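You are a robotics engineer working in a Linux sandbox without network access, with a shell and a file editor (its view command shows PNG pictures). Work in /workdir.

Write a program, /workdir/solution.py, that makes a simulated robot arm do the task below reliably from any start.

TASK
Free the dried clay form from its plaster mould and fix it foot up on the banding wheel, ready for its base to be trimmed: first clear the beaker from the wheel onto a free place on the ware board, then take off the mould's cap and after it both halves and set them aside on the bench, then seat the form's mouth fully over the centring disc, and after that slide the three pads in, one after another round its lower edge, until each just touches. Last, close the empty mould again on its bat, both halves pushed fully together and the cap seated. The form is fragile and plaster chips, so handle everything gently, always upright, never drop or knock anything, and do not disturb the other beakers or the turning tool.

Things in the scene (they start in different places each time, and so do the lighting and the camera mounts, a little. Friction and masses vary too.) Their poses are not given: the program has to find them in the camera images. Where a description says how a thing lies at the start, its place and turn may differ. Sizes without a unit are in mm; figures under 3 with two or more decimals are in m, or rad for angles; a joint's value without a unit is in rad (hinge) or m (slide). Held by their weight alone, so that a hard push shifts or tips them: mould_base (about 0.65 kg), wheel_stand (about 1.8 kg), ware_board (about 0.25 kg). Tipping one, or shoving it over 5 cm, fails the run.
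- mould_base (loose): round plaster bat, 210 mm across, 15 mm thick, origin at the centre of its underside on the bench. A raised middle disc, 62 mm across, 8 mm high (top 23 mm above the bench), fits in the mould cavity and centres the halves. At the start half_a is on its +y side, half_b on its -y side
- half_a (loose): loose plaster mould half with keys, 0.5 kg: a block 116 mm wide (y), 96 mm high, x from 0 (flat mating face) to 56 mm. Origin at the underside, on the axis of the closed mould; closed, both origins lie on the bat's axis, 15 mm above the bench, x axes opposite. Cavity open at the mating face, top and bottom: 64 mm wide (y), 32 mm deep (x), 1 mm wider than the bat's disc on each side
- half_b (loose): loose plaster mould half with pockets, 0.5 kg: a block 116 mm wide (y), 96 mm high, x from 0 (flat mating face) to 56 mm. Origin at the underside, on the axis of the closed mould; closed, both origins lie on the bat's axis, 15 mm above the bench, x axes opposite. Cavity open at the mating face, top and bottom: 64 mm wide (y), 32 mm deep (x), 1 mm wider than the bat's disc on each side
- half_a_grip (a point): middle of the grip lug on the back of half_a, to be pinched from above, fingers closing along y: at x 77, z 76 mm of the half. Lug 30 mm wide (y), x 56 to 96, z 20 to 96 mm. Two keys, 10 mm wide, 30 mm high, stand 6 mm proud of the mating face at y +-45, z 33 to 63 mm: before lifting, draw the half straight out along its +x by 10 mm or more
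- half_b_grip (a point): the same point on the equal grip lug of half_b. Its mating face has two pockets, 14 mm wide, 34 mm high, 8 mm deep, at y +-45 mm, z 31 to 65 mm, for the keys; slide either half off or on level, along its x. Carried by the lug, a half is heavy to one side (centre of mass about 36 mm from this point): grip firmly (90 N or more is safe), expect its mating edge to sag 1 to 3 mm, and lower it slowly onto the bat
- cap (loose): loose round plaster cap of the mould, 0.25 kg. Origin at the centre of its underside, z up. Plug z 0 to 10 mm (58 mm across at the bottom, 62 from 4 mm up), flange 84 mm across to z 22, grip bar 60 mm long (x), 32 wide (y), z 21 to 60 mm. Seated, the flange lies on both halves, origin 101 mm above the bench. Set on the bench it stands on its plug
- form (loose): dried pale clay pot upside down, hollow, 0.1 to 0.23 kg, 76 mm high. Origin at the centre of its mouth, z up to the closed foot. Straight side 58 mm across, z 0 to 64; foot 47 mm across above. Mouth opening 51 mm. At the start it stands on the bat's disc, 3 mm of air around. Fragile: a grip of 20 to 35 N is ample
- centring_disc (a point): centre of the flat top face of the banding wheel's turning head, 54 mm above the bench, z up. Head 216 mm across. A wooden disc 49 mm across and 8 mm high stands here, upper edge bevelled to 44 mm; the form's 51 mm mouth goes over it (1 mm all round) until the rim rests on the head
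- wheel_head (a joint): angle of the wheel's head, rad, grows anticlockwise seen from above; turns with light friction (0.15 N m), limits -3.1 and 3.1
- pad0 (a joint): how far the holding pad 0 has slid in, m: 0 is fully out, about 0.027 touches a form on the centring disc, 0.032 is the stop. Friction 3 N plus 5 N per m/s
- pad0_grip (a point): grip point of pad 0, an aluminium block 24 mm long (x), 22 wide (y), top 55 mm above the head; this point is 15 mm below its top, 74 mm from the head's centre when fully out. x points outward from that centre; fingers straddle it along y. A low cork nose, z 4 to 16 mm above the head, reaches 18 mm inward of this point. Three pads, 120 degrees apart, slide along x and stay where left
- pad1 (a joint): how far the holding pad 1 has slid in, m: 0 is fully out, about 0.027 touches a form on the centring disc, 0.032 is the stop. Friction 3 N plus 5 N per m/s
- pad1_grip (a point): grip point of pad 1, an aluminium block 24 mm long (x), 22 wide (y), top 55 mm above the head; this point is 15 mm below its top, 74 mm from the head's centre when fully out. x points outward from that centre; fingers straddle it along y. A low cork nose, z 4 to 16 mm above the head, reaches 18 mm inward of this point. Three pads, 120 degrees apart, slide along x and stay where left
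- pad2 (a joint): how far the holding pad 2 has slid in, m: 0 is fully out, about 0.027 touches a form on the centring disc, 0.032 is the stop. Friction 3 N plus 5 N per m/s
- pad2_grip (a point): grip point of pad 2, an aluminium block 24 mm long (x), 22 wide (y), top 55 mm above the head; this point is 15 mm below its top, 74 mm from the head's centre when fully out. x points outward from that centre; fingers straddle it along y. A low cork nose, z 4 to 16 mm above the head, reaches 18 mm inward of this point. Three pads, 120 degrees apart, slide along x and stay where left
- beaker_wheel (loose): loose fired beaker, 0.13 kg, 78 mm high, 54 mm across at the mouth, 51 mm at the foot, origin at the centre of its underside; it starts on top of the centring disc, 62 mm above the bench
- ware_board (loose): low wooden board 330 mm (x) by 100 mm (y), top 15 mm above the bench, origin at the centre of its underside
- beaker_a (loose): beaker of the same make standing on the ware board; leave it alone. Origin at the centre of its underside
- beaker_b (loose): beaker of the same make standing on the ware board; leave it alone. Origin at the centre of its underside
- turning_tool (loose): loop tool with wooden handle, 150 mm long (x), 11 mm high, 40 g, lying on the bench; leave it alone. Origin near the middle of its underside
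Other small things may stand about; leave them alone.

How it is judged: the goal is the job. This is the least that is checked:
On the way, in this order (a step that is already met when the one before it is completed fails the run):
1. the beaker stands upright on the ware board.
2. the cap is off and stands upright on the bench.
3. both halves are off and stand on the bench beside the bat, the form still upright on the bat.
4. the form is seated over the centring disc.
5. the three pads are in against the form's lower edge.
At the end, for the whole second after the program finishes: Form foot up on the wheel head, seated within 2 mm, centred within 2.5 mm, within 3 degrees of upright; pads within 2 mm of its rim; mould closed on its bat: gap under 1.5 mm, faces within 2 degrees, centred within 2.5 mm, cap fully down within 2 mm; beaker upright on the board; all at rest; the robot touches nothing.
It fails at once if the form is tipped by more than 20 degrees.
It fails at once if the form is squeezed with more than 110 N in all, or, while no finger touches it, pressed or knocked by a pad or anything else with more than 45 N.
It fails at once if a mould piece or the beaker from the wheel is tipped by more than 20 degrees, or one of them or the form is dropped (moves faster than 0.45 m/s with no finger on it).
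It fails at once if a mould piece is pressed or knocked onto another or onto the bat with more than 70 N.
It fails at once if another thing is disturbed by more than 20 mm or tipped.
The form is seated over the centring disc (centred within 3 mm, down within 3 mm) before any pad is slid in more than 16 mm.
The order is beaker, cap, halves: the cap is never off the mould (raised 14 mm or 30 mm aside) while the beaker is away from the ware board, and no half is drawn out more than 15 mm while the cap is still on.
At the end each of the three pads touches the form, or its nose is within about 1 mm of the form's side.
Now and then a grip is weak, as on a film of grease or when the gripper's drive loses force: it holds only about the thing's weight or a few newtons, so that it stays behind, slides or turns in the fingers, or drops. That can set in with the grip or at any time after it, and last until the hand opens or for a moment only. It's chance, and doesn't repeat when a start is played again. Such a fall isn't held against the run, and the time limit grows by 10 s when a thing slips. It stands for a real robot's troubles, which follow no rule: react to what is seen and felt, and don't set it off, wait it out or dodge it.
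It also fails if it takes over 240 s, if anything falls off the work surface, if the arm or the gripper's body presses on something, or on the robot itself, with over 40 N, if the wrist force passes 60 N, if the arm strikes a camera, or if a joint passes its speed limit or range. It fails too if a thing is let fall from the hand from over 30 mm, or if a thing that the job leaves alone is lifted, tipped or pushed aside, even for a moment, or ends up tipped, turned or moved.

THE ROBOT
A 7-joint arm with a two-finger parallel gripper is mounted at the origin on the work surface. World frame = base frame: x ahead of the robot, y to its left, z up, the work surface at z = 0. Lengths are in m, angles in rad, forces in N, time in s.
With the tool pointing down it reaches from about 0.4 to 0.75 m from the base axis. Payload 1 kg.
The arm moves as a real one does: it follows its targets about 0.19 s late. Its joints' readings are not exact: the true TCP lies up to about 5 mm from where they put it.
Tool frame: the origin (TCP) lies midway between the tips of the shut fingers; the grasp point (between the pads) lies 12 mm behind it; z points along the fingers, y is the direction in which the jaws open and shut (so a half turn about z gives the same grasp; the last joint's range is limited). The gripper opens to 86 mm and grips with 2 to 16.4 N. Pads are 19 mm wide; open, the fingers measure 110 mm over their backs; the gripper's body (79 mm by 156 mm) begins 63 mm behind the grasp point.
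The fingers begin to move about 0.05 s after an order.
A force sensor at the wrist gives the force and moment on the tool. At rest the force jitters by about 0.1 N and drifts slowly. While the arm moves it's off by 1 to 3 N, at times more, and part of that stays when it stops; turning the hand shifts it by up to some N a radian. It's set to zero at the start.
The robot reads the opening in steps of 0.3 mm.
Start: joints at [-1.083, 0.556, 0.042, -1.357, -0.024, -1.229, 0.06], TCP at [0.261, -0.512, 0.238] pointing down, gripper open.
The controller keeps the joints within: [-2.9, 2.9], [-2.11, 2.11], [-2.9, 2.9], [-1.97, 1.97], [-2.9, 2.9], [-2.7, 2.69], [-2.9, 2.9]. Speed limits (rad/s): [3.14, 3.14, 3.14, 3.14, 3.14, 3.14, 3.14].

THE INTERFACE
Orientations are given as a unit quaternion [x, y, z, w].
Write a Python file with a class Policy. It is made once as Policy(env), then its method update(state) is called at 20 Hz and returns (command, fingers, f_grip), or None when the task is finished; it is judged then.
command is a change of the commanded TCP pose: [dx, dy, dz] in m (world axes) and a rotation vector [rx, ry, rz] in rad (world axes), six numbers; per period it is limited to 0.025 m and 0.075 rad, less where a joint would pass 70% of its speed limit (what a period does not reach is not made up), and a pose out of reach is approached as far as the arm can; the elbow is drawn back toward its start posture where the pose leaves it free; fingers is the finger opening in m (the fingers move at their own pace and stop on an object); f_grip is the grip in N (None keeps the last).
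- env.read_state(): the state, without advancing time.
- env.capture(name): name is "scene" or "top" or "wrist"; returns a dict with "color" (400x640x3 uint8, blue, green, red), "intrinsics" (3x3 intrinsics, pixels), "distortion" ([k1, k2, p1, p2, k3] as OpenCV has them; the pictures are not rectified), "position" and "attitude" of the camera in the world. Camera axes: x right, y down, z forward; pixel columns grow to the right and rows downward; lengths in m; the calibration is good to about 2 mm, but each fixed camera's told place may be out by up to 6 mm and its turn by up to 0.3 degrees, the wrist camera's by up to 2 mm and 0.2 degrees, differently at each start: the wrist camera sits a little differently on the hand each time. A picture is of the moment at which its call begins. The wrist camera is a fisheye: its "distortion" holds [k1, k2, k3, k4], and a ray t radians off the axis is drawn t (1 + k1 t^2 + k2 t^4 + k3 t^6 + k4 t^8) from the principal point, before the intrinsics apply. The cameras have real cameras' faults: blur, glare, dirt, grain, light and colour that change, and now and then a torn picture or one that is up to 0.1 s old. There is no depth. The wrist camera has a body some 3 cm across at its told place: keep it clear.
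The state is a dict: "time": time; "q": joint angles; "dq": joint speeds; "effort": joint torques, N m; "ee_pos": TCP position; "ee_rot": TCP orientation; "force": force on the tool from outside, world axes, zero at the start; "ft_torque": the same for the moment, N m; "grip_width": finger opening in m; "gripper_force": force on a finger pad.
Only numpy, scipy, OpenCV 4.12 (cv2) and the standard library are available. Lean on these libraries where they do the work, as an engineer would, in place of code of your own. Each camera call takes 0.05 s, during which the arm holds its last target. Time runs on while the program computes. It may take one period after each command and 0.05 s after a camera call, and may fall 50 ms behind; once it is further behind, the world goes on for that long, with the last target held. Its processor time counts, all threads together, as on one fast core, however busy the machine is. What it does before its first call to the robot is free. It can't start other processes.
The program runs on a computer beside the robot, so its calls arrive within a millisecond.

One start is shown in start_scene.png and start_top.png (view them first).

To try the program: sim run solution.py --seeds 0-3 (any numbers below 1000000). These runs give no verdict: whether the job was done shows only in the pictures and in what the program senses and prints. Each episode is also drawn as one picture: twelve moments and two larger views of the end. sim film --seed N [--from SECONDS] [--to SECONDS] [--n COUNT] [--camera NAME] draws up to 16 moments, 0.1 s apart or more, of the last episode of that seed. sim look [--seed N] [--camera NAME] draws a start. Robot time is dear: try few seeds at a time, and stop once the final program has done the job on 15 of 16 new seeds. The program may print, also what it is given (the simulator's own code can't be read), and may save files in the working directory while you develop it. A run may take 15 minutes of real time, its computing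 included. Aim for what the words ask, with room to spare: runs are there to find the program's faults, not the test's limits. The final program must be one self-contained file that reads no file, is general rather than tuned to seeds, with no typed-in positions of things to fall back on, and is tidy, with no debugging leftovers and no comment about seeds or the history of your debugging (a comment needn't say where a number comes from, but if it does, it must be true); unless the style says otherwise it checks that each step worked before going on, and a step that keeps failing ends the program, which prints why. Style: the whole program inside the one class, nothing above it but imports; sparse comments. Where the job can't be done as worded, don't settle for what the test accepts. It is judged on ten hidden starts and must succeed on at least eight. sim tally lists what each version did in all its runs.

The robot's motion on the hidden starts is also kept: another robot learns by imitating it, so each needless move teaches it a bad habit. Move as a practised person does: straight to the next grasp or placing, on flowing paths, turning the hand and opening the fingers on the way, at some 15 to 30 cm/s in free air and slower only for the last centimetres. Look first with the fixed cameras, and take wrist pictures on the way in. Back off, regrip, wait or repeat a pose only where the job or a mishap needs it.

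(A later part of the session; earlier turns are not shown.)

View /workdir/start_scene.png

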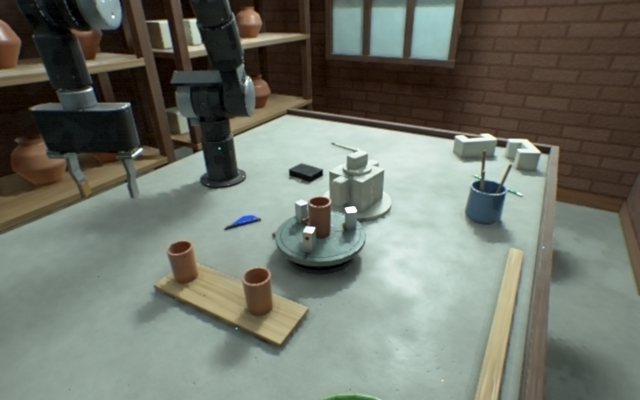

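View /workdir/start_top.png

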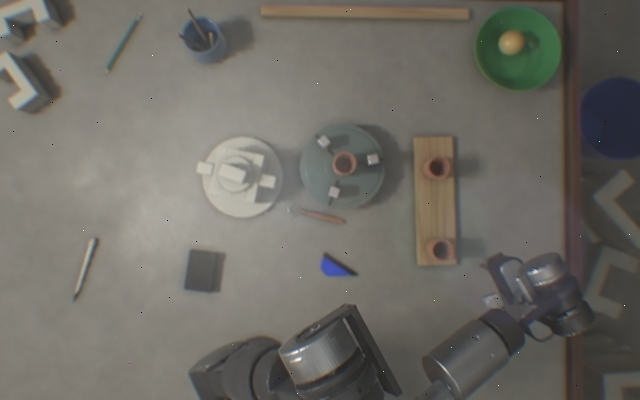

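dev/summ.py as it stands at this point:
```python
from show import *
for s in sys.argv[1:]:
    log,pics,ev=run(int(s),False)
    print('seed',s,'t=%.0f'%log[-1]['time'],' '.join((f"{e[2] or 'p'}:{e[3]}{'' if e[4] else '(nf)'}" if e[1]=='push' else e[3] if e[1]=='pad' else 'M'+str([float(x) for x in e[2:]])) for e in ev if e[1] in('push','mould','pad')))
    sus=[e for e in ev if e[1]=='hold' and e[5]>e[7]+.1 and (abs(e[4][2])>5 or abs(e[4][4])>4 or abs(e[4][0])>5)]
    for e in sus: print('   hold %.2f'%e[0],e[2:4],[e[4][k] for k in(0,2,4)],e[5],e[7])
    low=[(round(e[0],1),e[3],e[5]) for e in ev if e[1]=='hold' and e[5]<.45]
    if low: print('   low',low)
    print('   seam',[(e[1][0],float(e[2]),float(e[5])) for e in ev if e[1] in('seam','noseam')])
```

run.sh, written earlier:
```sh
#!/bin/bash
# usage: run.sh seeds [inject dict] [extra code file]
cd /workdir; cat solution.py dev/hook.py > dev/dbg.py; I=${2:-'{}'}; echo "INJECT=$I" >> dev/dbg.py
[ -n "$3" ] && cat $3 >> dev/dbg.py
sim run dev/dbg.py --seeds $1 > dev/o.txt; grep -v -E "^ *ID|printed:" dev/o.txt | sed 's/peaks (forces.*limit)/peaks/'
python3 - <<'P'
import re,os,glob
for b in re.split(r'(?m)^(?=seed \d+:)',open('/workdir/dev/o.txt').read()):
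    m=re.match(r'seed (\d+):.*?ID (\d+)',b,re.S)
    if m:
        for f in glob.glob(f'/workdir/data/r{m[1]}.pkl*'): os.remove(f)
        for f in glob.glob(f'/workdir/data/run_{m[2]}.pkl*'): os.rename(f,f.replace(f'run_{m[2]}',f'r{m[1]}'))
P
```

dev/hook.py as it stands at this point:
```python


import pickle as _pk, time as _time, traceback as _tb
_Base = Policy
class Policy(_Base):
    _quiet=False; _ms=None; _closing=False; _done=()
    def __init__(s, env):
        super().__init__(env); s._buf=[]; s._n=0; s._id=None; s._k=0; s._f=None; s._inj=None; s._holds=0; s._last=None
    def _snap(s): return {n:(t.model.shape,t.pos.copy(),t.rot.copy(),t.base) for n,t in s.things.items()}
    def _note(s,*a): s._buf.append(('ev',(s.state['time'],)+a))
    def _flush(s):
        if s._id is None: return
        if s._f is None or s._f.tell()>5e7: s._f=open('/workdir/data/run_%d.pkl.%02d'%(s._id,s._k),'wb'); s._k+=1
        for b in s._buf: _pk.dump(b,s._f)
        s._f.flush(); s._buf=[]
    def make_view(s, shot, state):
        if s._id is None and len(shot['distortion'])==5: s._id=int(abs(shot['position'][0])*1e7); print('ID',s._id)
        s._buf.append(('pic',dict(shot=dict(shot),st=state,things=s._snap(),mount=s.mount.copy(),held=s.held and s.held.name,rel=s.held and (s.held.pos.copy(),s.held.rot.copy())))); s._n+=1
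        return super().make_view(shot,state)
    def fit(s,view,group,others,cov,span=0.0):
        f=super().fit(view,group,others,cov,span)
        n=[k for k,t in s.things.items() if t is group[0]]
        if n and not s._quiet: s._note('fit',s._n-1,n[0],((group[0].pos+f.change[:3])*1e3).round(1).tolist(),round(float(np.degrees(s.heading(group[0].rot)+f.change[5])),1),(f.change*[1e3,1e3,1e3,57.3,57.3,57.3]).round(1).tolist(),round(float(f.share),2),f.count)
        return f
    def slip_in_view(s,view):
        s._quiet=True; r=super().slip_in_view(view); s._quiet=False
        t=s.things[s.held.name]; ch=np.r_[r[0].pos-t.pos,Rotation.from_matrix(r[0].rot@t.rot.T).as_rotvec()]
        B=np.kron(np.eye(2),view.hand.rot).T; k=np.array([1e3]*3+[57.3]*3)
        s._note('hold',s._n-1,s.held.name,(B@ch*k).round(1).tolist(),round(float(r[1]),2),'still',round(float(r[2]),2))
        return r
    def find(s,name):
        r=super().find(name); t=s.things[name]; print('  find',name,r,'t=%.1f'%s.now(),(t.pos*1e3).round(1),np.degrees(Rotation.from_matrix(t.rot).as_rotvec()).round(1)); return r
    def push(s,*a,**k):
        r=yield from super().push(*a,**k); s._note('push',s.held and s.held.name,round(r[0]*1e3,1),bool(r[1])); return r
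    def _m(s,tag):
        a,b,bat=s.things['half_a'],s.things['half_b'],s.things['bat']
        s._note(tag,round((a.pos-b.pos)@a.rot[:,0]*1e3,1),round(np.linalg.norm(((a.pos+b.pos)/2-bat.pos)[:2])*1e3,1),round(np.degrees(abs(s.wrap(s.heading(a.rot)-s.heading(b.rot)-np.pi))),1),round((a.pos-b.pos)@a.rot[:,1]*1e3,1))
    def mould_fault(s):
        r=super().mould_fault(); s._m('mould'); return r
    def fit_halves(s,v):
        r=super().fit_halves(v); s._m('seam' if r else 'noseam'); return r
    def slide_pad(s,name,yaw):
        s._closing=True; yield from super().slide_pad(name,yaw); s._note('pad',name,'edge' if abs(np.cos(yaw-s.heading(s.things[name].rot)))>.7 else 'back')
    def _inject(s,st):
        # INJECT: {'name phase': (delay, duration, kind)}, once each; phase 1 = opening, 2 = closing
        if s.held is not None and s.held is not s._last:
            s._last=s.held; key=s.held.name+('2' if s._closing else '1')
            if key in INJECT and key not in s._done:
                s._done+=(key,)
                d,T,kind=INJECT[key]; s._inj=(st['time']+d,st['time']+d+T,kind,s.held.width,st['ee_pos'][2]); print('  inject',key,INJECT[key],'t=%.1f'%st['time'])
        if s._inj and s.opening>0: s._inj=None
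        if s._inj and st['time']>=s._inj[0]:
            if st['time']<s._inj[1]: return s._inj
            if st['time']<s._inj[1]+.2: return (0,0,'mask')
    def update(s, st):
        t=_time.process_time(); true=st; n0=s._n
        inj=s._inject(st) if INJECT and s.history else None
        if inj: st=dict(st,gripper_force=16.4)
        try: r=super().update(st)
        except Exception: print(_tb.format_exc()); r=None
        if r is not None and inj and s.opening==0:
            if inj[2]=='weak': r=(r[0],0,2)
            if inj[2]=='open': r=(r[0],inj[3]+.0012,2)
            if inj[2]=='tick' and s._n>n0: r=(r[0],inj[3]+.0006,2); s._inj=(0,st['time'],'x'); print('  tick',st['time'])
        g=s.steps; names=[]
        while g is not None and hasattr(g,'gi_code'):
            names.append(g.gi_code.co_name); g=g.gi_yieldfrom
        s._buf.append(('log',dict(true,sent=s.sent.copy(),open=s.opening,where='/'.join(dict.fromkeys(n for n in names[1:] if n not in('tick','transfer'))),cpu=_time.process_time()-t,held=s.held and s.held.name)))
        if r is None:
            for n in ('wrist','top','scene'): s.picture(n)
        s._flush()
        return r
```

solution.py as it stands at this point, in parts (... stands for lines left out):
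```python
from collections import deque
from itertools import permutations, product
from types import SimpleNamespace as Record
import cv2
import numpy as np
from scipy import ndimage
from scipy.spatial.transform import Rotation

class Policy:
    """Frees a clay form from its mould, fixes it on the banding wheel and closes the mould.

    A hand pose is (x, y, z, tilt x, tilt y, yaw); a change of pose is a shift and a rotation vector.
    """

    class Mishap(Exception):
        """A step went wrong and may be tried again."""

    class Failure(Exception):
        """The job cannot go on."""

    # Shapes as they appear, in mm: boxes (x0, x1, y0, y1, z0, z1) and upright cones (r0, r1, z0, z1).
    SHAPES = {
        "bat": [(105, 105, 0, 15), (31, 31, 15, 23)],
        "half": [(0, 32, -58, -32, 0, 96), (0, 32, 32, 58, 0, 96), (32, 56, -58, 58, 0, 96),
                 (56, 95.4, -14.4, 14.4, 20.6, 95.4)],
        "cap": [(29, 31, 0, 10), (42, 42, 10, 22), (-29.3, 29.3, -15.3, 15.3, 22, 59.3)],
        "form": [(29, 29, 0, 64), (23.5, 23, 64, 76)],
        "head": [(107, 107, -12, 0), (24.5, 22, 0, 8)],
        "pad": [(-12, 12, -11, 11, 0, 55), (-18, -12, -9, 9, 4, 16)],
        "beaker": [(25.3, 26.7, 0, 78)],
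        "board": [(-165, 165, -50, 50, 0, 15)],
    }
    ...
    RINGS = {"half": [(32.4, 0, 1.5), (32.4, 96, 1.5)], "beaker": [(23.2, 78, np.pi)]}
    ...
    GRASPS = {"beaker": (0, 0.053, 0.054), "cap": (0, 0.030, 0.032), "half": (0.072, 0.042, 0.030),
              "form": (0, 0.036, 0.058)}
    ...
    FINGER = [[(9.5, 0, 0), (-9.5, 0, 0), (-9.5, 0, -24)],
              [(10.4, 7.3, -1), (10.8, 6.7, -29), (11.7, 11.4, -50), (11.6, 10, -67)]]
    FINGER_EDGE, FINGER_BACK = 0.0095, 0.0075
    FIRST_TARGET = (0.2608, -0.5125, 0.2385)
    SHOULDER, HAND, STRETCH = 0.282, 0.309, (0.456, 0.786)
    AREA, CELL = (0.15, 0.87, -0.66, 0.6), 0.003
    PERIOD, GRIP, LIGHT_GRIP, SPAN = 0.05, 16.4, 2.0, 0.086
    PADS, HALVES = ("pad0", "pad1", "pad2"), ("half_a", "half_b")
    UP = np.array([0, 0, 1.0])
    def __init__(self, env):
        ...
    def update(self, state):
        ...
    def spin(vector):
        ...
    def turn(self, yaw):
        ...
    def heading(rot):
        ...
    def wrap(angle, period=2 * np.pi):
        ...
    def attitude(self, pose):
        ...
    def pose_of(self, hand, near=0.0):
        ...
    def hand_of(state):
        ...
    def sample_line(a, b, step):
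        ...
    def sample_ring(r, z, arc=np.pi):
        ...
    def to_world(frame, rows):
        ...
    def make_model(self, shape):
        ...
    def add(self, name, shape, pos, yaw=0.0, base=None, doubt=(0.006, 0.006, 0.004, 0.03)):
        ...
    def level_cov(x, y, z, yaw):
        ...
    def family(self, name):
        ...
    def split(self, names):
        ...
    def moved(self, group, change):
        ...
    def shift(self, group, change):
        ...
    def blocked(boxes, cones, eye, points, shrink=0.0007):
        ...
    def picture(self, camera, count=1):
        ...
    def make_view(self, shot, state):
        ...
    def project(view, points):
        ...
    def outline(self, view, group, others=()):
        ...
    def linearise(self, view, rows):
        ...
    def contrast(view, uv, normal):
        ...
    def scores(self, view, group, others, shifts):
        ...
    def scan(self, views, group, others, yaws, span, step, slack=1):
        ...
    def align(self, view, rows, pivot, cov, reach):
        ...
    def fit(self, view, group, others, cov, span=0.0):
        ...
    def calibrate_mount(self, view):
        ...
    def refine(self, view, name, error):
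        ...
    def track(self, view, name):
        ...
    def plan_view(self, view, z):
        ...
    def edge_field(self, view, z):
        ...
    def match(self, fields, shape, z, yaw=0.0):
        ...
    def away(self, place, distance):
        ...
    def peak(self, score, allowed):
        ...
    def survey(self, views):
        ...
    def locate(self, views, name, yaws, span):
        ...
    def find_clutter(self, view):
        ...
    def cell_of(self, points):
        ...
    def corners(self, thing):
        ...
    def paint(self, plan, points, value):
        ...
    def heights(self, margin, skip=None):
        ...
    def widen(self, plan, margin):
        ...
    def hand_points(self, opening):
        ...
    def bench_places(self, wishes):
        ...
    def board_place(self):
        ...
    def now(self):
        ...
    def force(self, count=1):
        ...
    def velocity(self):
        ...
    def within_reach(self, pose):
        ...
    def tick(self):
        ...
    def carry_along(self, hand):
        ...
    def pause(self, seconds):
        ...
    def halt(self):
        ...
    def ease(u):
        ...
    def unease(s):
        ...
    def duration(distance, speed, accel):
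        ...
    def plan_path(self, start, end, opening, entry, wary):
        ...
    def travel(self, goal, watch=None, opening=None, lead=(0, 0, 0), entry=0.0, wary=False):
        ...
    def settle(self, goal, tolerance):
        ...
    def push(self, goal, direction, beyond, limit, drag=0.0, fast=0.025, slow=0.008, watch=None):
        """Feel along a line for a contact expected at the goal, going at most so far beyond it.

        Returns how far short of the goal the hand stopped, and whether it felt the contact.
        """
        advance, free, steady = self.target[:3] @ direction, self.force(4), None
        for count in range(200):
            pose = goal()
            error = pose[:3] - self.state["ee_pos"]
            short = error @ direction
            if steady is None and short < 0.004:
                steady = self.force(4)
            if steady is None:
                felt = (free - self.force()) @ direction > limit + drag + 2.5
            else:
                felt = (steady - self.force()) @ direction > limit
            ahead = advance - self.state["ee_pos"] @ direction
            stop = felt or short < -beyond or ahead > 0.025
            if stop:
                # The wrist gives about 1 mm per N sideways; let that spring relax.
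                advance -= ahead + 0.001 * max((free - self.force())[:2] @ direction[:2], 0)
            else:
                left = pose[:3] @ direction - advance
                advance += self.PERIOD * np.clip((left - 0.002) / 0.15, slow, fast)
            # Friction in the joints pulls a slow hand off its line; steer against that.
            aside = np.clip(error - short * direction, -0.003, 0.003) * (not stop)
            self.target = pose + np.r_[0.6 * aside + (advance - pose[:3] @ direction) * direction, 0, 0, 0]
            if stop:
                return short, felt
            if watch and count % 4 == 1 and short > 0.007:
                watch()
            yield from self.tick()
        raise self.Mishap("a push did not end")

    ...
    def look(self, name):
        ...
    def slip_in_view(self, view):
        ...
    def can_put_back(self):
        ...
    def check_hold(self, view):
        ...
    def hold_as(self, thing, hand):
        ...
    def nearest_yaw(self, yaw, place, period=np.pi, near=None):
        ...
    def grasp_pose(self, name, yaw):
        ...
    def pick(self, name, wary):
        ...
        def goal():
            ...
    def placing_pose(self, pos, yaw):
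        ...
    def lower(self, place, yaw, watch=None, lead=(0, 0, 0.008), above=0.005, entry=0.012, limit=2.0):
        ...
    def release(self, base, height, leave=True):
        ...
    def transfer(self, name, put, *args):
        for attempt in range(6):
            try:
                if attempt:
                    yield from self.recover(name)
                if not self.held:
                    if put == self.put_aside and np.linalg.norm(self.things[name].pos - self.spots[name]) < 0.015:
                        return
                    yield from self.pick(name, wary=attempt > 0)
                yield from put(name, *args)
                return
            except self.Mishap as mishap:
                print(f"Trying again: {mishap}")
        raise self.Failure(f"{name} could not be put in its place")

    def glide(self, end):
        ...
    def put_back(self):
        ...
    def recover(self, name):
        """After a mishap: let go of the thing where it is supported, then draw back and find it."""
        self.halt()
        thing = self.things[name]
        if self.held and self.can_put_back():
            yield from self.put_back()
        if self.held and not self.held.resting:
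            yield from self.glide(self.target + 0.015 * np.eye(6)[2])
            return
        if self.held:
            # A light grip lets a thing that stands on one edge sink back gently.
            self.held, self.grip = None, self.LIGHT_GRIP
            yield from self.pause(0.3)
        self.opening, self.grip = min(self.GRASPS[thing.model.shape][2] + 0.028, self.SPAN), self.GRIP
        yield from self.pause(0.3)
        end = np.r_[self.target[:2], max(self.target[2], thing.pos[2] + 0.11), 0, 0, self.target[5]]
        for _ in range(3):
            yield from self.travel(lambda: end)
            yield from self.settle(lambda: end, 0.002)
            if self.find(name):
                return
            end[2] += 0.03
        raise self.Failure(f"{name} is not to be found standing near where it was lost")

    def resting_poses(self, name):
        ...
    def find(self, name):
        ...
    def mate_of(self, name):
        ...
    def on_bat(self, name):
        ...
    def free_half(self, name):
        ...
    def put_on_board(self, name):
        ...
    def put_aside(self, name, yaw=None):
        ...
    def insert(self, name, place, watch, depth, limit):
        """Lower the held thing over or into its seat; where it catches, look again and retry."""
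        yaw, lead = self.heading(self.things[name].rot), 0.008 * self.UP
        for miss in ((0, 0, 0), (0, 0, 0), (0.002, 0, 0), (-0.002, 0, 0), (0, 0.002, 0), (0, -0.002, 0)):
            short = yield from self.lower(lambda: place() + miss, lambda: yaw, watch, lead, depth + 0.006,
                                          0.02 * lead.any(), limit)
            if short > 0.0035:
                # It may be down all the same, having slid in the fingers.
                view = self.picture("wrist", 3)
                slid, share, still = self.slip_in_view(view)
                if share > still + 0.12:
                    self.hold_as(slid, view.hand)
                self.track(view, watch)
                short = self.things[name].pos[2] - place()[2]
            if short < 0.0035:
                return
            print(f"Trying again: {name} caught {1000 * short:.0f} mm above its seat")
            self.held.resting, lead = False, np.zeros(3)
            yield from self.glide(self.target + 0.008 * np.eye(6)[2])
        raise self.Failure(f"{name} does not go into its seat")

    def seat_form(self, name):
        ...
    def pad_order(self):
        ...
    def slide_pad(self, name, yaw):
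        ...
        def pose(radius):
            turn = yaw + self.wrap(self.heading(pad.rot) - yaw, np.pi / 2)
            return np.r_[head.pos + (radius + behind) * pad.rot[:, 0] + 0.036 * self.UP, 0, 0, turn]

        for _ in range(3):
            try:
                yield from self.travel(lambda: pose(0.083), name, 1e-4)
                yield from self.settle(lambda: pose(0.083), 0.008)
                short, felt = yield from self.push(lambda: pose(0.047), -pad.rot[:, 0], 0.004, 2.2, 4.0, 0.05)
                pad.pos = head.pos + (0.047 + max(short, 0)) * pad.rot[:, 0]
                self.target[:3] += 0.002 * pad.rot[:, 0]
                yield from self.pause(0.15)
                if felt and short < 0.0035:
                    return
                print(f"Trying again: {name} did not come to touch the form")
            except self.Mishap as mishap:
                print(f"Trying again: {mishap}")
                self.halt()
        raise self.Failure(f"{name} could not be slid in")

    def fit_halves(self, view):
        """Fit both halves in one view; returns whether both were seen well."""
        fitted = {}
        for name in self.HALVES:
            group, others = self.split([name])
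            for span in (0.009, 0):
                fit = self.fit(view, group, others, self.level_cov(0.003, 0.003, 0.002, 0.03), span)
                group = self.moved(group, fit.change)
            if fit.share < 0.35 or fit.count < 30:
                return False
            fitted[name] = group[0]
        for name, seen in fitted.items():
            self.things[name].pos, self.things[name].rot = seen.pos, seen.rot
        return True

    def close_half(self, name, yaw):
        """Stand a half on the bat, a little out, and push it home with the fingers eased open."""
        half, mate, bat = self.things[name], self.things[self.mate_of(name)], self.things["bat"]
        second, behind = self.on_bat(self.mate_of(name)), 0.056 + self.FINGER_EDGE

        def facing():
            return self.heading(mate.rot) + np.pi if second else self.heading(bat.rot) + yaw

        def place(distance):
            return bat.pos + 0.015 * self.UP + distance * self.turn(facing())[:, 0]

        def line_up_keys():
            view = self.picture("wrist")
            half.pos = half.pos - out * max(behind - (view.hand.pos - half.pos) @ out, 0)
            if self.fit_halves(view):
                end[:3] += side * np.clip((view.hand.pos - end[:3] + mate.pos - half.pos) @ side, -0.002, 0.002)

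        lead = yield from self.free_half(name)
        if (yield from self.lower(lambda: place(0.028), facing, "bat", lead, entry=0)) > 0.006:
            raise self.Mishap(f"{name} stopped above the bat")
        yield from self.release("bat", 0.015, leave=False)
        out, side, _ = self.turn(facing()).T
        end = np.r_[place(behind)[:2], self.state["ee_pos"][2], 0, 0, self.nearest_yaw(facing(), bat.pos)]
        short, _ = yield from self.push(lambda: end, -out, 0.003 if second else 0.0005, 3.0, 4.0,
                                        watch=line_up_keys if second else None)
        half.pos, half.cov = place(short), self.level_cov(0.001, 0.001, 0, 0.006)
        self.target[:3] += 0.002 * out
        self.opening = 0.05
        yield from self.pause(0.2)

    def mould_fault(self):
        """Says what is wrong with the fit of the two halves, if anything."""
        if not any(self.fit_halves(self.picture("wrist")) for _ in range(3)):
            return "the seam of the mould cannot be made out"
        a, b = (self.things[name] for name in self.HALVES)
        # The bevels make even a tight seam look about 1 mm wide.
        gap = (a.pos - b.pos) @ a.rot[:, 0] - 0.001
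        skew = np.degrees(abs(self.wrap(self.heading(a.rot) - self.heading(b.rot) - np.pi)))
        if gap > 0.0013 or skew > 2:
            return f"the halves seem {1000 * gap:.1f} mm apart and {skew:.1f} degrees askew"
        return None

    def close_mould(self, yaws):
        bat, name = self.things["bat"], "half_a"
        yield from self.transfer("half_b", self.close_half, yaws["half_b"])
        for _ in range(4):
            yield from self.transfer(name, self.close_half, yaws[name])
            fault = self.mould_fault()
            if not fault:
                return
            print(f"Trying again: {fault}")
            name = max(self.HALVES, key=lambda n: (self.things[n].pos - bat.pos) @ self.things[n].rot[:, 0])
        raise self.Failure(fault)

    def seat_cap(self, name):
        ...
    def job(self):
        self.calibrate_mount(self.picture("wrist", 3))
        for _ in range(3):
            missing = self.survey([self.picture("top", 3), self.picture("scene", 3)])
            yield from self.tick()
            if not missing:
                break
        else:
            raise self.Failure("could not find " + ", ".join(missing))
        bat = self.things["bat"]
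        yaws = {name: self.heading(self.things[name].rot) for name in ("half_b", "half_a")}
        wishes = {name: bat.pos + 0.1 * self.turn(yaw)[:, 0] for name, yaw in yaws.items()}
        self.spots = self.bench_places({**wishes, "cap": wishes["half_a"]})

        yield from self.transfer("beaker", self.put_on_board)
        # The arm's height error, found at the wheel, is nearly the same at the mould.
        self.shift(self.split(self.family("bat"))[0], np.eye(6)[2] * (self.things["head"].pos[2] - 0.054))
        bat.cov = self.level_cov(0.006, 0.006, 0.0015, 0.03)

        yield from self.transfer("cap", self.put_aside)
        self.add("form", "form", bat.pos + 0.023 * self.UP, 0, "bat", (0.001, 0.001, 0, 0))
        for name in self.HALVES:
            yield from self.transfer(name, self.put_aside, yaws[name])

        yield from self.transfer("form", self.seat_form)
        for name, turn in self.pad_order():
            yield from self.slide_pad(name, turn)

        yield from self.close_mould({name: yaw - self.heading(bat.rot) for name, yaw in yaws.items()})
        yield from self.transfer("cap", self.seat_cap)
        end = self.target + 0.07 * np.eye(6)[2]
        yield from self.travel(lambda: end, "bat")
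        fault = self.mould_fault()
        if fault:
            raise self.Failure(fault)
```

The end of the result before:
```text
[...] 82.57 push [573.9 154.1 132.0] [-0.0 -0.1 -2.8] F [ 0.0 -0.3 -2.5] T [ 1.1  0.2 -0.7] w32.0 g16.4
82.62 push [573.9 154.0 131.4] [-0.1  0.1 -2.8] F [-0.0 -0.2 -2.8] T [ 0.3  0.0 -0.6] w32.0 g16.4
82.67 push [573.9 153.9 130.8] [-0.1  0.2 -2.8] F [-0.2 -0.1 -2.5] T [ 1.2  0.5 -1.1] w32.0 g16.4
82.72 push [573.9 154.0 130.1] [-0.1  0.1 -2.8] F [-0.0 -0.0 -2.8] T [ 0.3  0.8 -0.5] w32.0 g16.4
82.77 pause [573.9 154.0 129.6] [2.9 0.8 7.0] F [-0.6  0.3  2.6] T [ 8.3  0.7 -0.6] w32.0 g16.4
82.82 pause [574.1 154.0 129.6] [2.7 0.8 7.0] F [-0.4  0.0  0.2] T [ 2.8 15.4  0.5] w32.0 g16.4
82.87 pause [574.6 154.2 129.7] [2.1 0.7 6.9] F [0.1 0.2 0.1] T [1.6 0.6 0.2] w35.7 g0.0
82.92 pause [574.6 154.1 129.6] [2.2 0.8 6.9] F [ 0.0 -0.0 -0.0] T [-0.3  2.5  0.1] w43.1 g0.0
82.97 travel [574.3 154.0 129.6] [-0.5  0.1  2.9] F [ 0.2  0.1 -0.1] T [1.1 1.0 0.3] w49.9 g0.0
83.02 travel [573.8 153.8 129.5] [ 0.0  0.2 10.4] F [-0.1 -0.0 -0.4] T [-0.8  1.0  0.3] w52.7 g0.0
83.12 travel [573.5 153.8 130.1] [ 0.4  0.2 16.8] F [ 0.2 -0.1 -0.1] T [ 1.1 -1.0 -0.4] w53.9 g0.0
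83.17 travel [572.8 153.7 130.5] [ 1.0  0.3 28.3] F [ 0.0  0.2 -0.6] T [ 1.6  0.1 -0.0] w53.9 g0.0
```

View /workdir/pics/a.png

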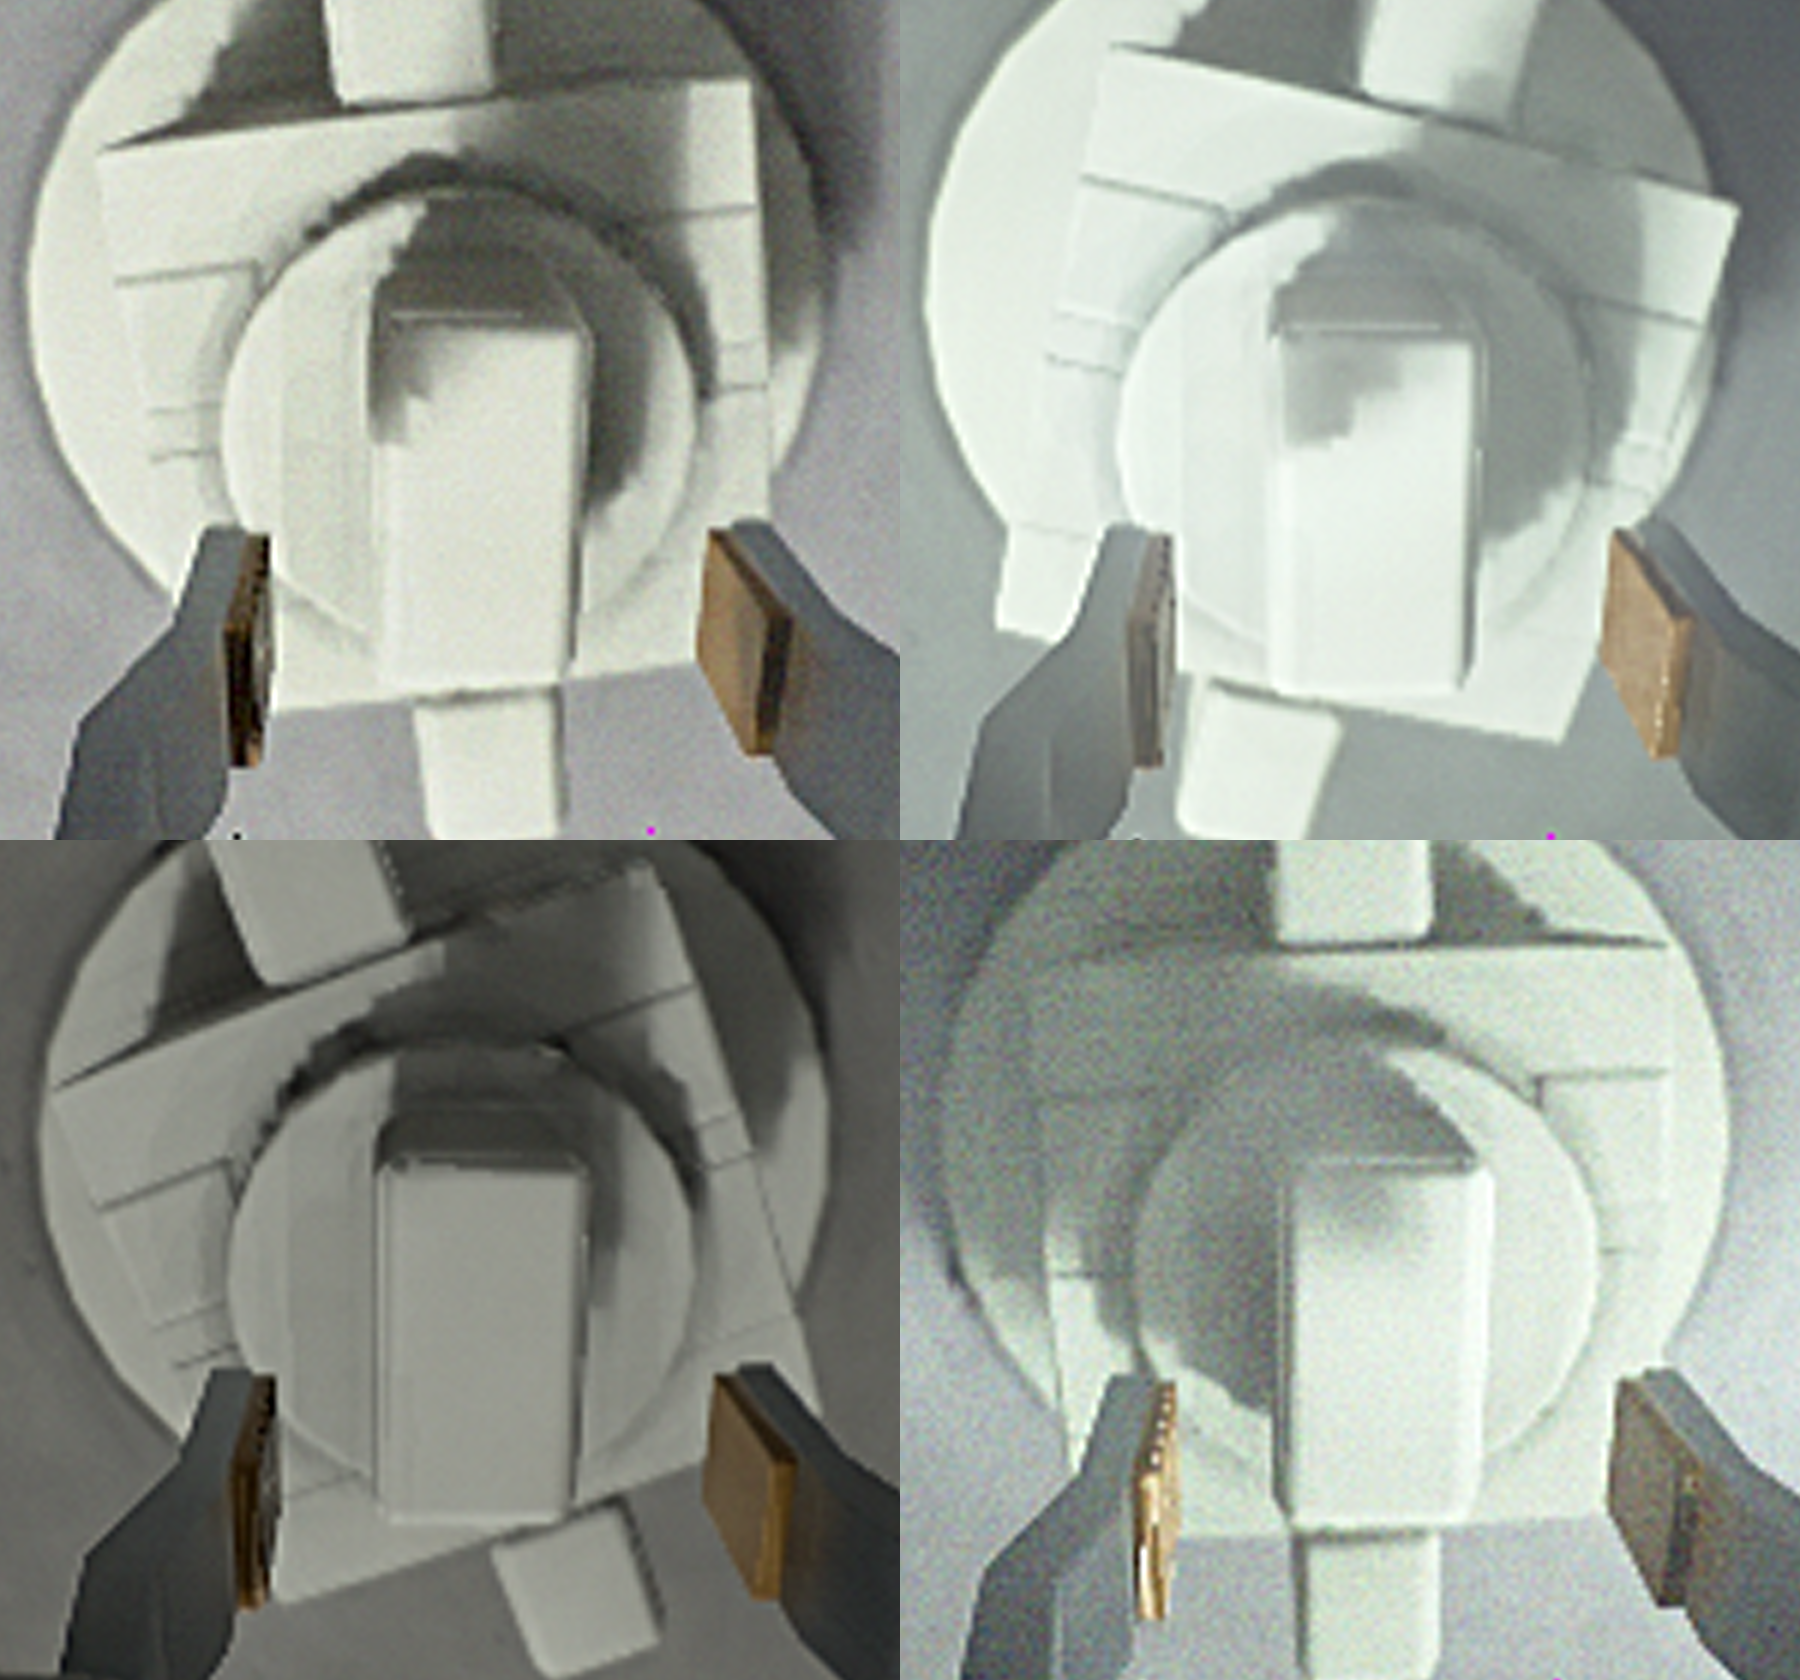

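```bash
cd /workdir && python3 - <<'E'
s=open('solution.py').read()
def rep(a,b,n=1):
    global s
    assert s.count(a)==n,(a,s.count(a)); s=s.replace(a,b)
def between(a,b,new):
    global s
    i=s.index(a); j=s.index(b,i); s=s[:i]+new+s[j:]
between('''    class Mishap(Exception):''','''    # Shapes as they appear''','''    class Failure(Exception):
        """The job cannot go on."""

    class Mishap(Failure):
        """A step went wrong and may be tried again."""

''')
rep('''                felt = (steady - self.force()) @ direction > limit
''','''                # Past the expected contact less force counts, since the support itself may be sliding.
                felt = (steady - self.force()) @ direction > limit * np.interp(short, (-0.003, 0.001), (0.35, 1))
''')
rep('''            except self.Mishap as mishap:
                print(f"Trying again: {mishap}")
        raise self.Failure(f"{name} could not be put in its place")''','''            except self.Mishap as mishap:
                print("Mishap:", mishap)
        raise self.Failure(f"{name} could not be put in its place")''')
s=s.replace('print(f"Trying again: {mishap}")','print("Mishap:", mishap)').replace('print(f"Trying again: {fault}")','print("Mishap:", fault)').replace('Trying again: ','Mishap: ')
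rep('''        end = np.r_[self.target[:2], max(self.target[2], thing.pos[2] + 0.11), 0, 0, self.target[5]]
''','''        over = self.grasp_pose(name, 0)[:2]
        end = np.r_[over, max(self.target[2], thing.pos[2] + 0.11), 0, 0, self.target[5]]
''')
rep('''    def fit_halves(self, view):
        """Fit both halves in one view; returns whether both were seen well."""
''','''    def fit_halves(self, view, depth_doubt):
        """Fit both halves in one view; returns whether both were seen well."""
''')
rep("self.level_cov(0.003, 0.003, 0.002, 0.03), span)","self.level_cov(0.003, 0.003, depth_doubt, 0.03), span)")
rep('''        def line_up_keys():
            view = self.picture("wrist")
''','''        def line_up_keys():
            if (self.state["ee_pos"] - end[:3]) @ out > 0.028:
                return
            view = self.picture("wrist")
''')
rep('''            if self.fit_halves(view):
                end[:3] += side * np.clip((view.hand.pos - end[:3] + mate.pos - half.pos) @ side, -0.002, 0.002)
''','''            if self.fit_halves(view, 0.002):
                offset = (view.hand.pos - end[:3] + mate.pos - half.pos) @ side
                end[:3] += side * np.clip(offset, -0.002, 0.002)
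''')
rep("0.003 if second else 0.0005, 3.0, 4.0,\n","0.003 if second else 0.0005, 3.0, 4.0, 0.03,\n")
between('''    def mould_fault(self):''','''    def close_mould(''','''    def mould_fault(self, depth_doubt):
        """Says what is wrong with the seam between the halves, if anything."""
        seen = any(self.fit_halves(self.picture("wrist"), depth_doubt) for _ in range(3))
        a, b = (self.things[name] for name in self.HALVES)
        a.pos[2] = b.pos[2] = self.things["bat"].pos[2] + 0.015
        # The bevels make even a tight seam look about 1 mm wide.
        gap = (a.pos - b.pos) @ a.rot[:, 0] - 0.001
        if not seen:
            return "the seam of the mould cannot be made out"
        return f"the halves are {1000 * gap:.1f} mm apart" if gap > 0.0013 else None

''')
rep('''            fault = self.mould_fault()
            if not''','''            fault = self.mould_fault(0.002)
            if not''')
rep('''        fault = self.mould_fault()
''','''        fault = self.mould_fault(0)
''')
open('solution.py','w').write(s)
h=open('dev/hook.py').read()
h=h.replace("def mould_fault(s):","def mould_fault(s,d):").replace("super().mould_fault()","super().mould_fault(d)").replace("def fit_halves(s,v):","def fit_halves(s,v,d):").replace("super().fit_halves(v)","super().fit_halves(v,d)")
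open('dev/hook.py','w').write(h)
E
awk 'length>110{print FNR": "length": "$0}' solution.py; python3 -m pyflakes solution.py 2>&1 | head; dev/run.sh 11; cd dev; OPENBLAS_NUM_THREADS=1 python3 summ.py 11; cd ..; dev/run.sh 16-18;  cd dev; OPENBLAS_NUM_THREADS=1 python3 summ.py 16 17 18
```

```text
746: 113:                 felt = (steady - self.force()) @ direction > limit * np.interp(short, (-0.003, 0.001), (0.35, 1))
903: 114:                     if put == self.put_aside and np.linalg.norm(self.things[name].pos - self.spots[name]) < 0.015:
seed 11: ran (68.88 s, 0.78 s of it while the program computed)
  peaks: {'wrist_N': 7.5, 'joint_speed': 0.33}
    Mishap: half_a is slipping
      find half_a True t=53.5 [511.3 178.3  -2. ] [-0.   0.  76.4]
seed 11 drawn, picture: /workdir/pics/film_36_11.png
1 run
seed 11 t=67 beaker:-1.9 cap:0.4 half_a:0.3 half_b:0.3 form:-0.2 p:0.5 edge p:1.4 back p:0.3 edge half_b:0.5 p:0.1 half_a:6.1 half_a:0.5 p:0.3 M[0.9, 1.2, 0.1, -0.4] cap:-0.4 M[0.2, 0.4, 0.2, 0.1]
   hold 11.51 (27, 'cap') [-0.8, 5.5, 1.3] 0.65 0.5
   hold 65.33 (159, 'cap') [-0.6, 5.2, 1.6] 0.65 0.53
   seam [('s', 19.5, 1.5), ('s', 12.9, -0.2), ('s', 7.6, 0.6), ('s', 0.9, -0.4), ('s', 0.2, 0.1)]
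seed 16: ran (72.2 s, 0.5 s of it while the program computed)
  peaks: {'wrist_N': 16.21, 'joint_speed': 0.33}
    Mishap: cap caught 4 mm above its seat
    Mishap: cap caught 13 mm above its seat
    Mishap: cap caught 14 mm above its seat
    Mishap: cap caught 4 mm above its seat
    Mishap: cap caught 11 mm above its seat
    Mishap: cap caught 4 mm above its seat
    Stopped: cap does not go into its seat
seed 17: ran (66.06 s, 0.81 s of it while the program computed)
  peaks: {'wrist_N': 7.2, 'joint_speed': 0.42}
seed 18: ran (69.68 s, 0.83 s of it while the program computed)
  peaks: {'wrist_N': 7.18, 'joint_speed': 0.43}
    Mishap: half_b is slipping
      find half_b True t=25.2 [559.6  93.8  14. ] [   0.     0.  -101.1]
seed 16 drawn, picture: /workdir/pics/film_39_16.png
seed 17 drawn, picture: /workdir/pics/film_39_17.png
seed 18 drawn, picture: /workdir/pics/film_39_18.png
3 run
seed 16 t=71 beaker:0.2 cap:-0.1 half_a:0.9 half_b:0.3 form:-1.3 p:0.4 back p:1.6 edge p:0.5 edge half_b:-0.3 p:1.5 half_a:0.6 p:-0.1 M[-0.1, 0.8, 0.1, -0.8] cap:3.5 cap:12.8 cap:13.5 cap:4.1 cap:10.9 cap:4.1
   seam [('s', 24.0, -1.4), ('s', 12.6, -1.0), ('s', 7.4, 0.9), ('s', -0.1, -0.8)]
seed 17 t=65 beaker:-0.9 cap:0.3 half_a:0.3 half_b:0.6 form:-0.9 p:0.1 back p:0.5 edge p:1.6 back half_b:0.4 p:-0.7(nf) half_a:0.2 p:0.3 M[0.8, 0.3, 0.8, 0.4] cap:-0.8 M[0.0, 0.5, 1.0, -0.4]
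   seam [('s', 25.8, 0.2), ('s', 23.8, -0.3), ('s', 11.8, 1.4), ('s', 6.2, 0.2), ('s', 0.8, 0.4), ('s', 0.0, -0.4)]
seed 18 t=68 beaker:1.6 cap:-0.1 half_a:2.0 half_b:1.2 half_b:0.7 form:-0.9 p:0.5 back p:0.6 edge p:1.8 back half_b:0.1 p:1.4 half_a:0.1 p:-0.3 M[-0.1, 0.9, 0.1, 0.2] cap:-0.4 M[-0.6, 0.9, 0.9, -0.8]
   hold 66.13 (157, 'cap') [-1.1, 5.3, 0.9] 0.66 0.51
   seam [('s', 26.0, 0.7), ('s', 21.8, 0.0), ('s', 14.4, 0.1), ('s', 9.2, -0.4), ('s', -0.1, 0.2), ('s', -0.6, -0.8)]
```

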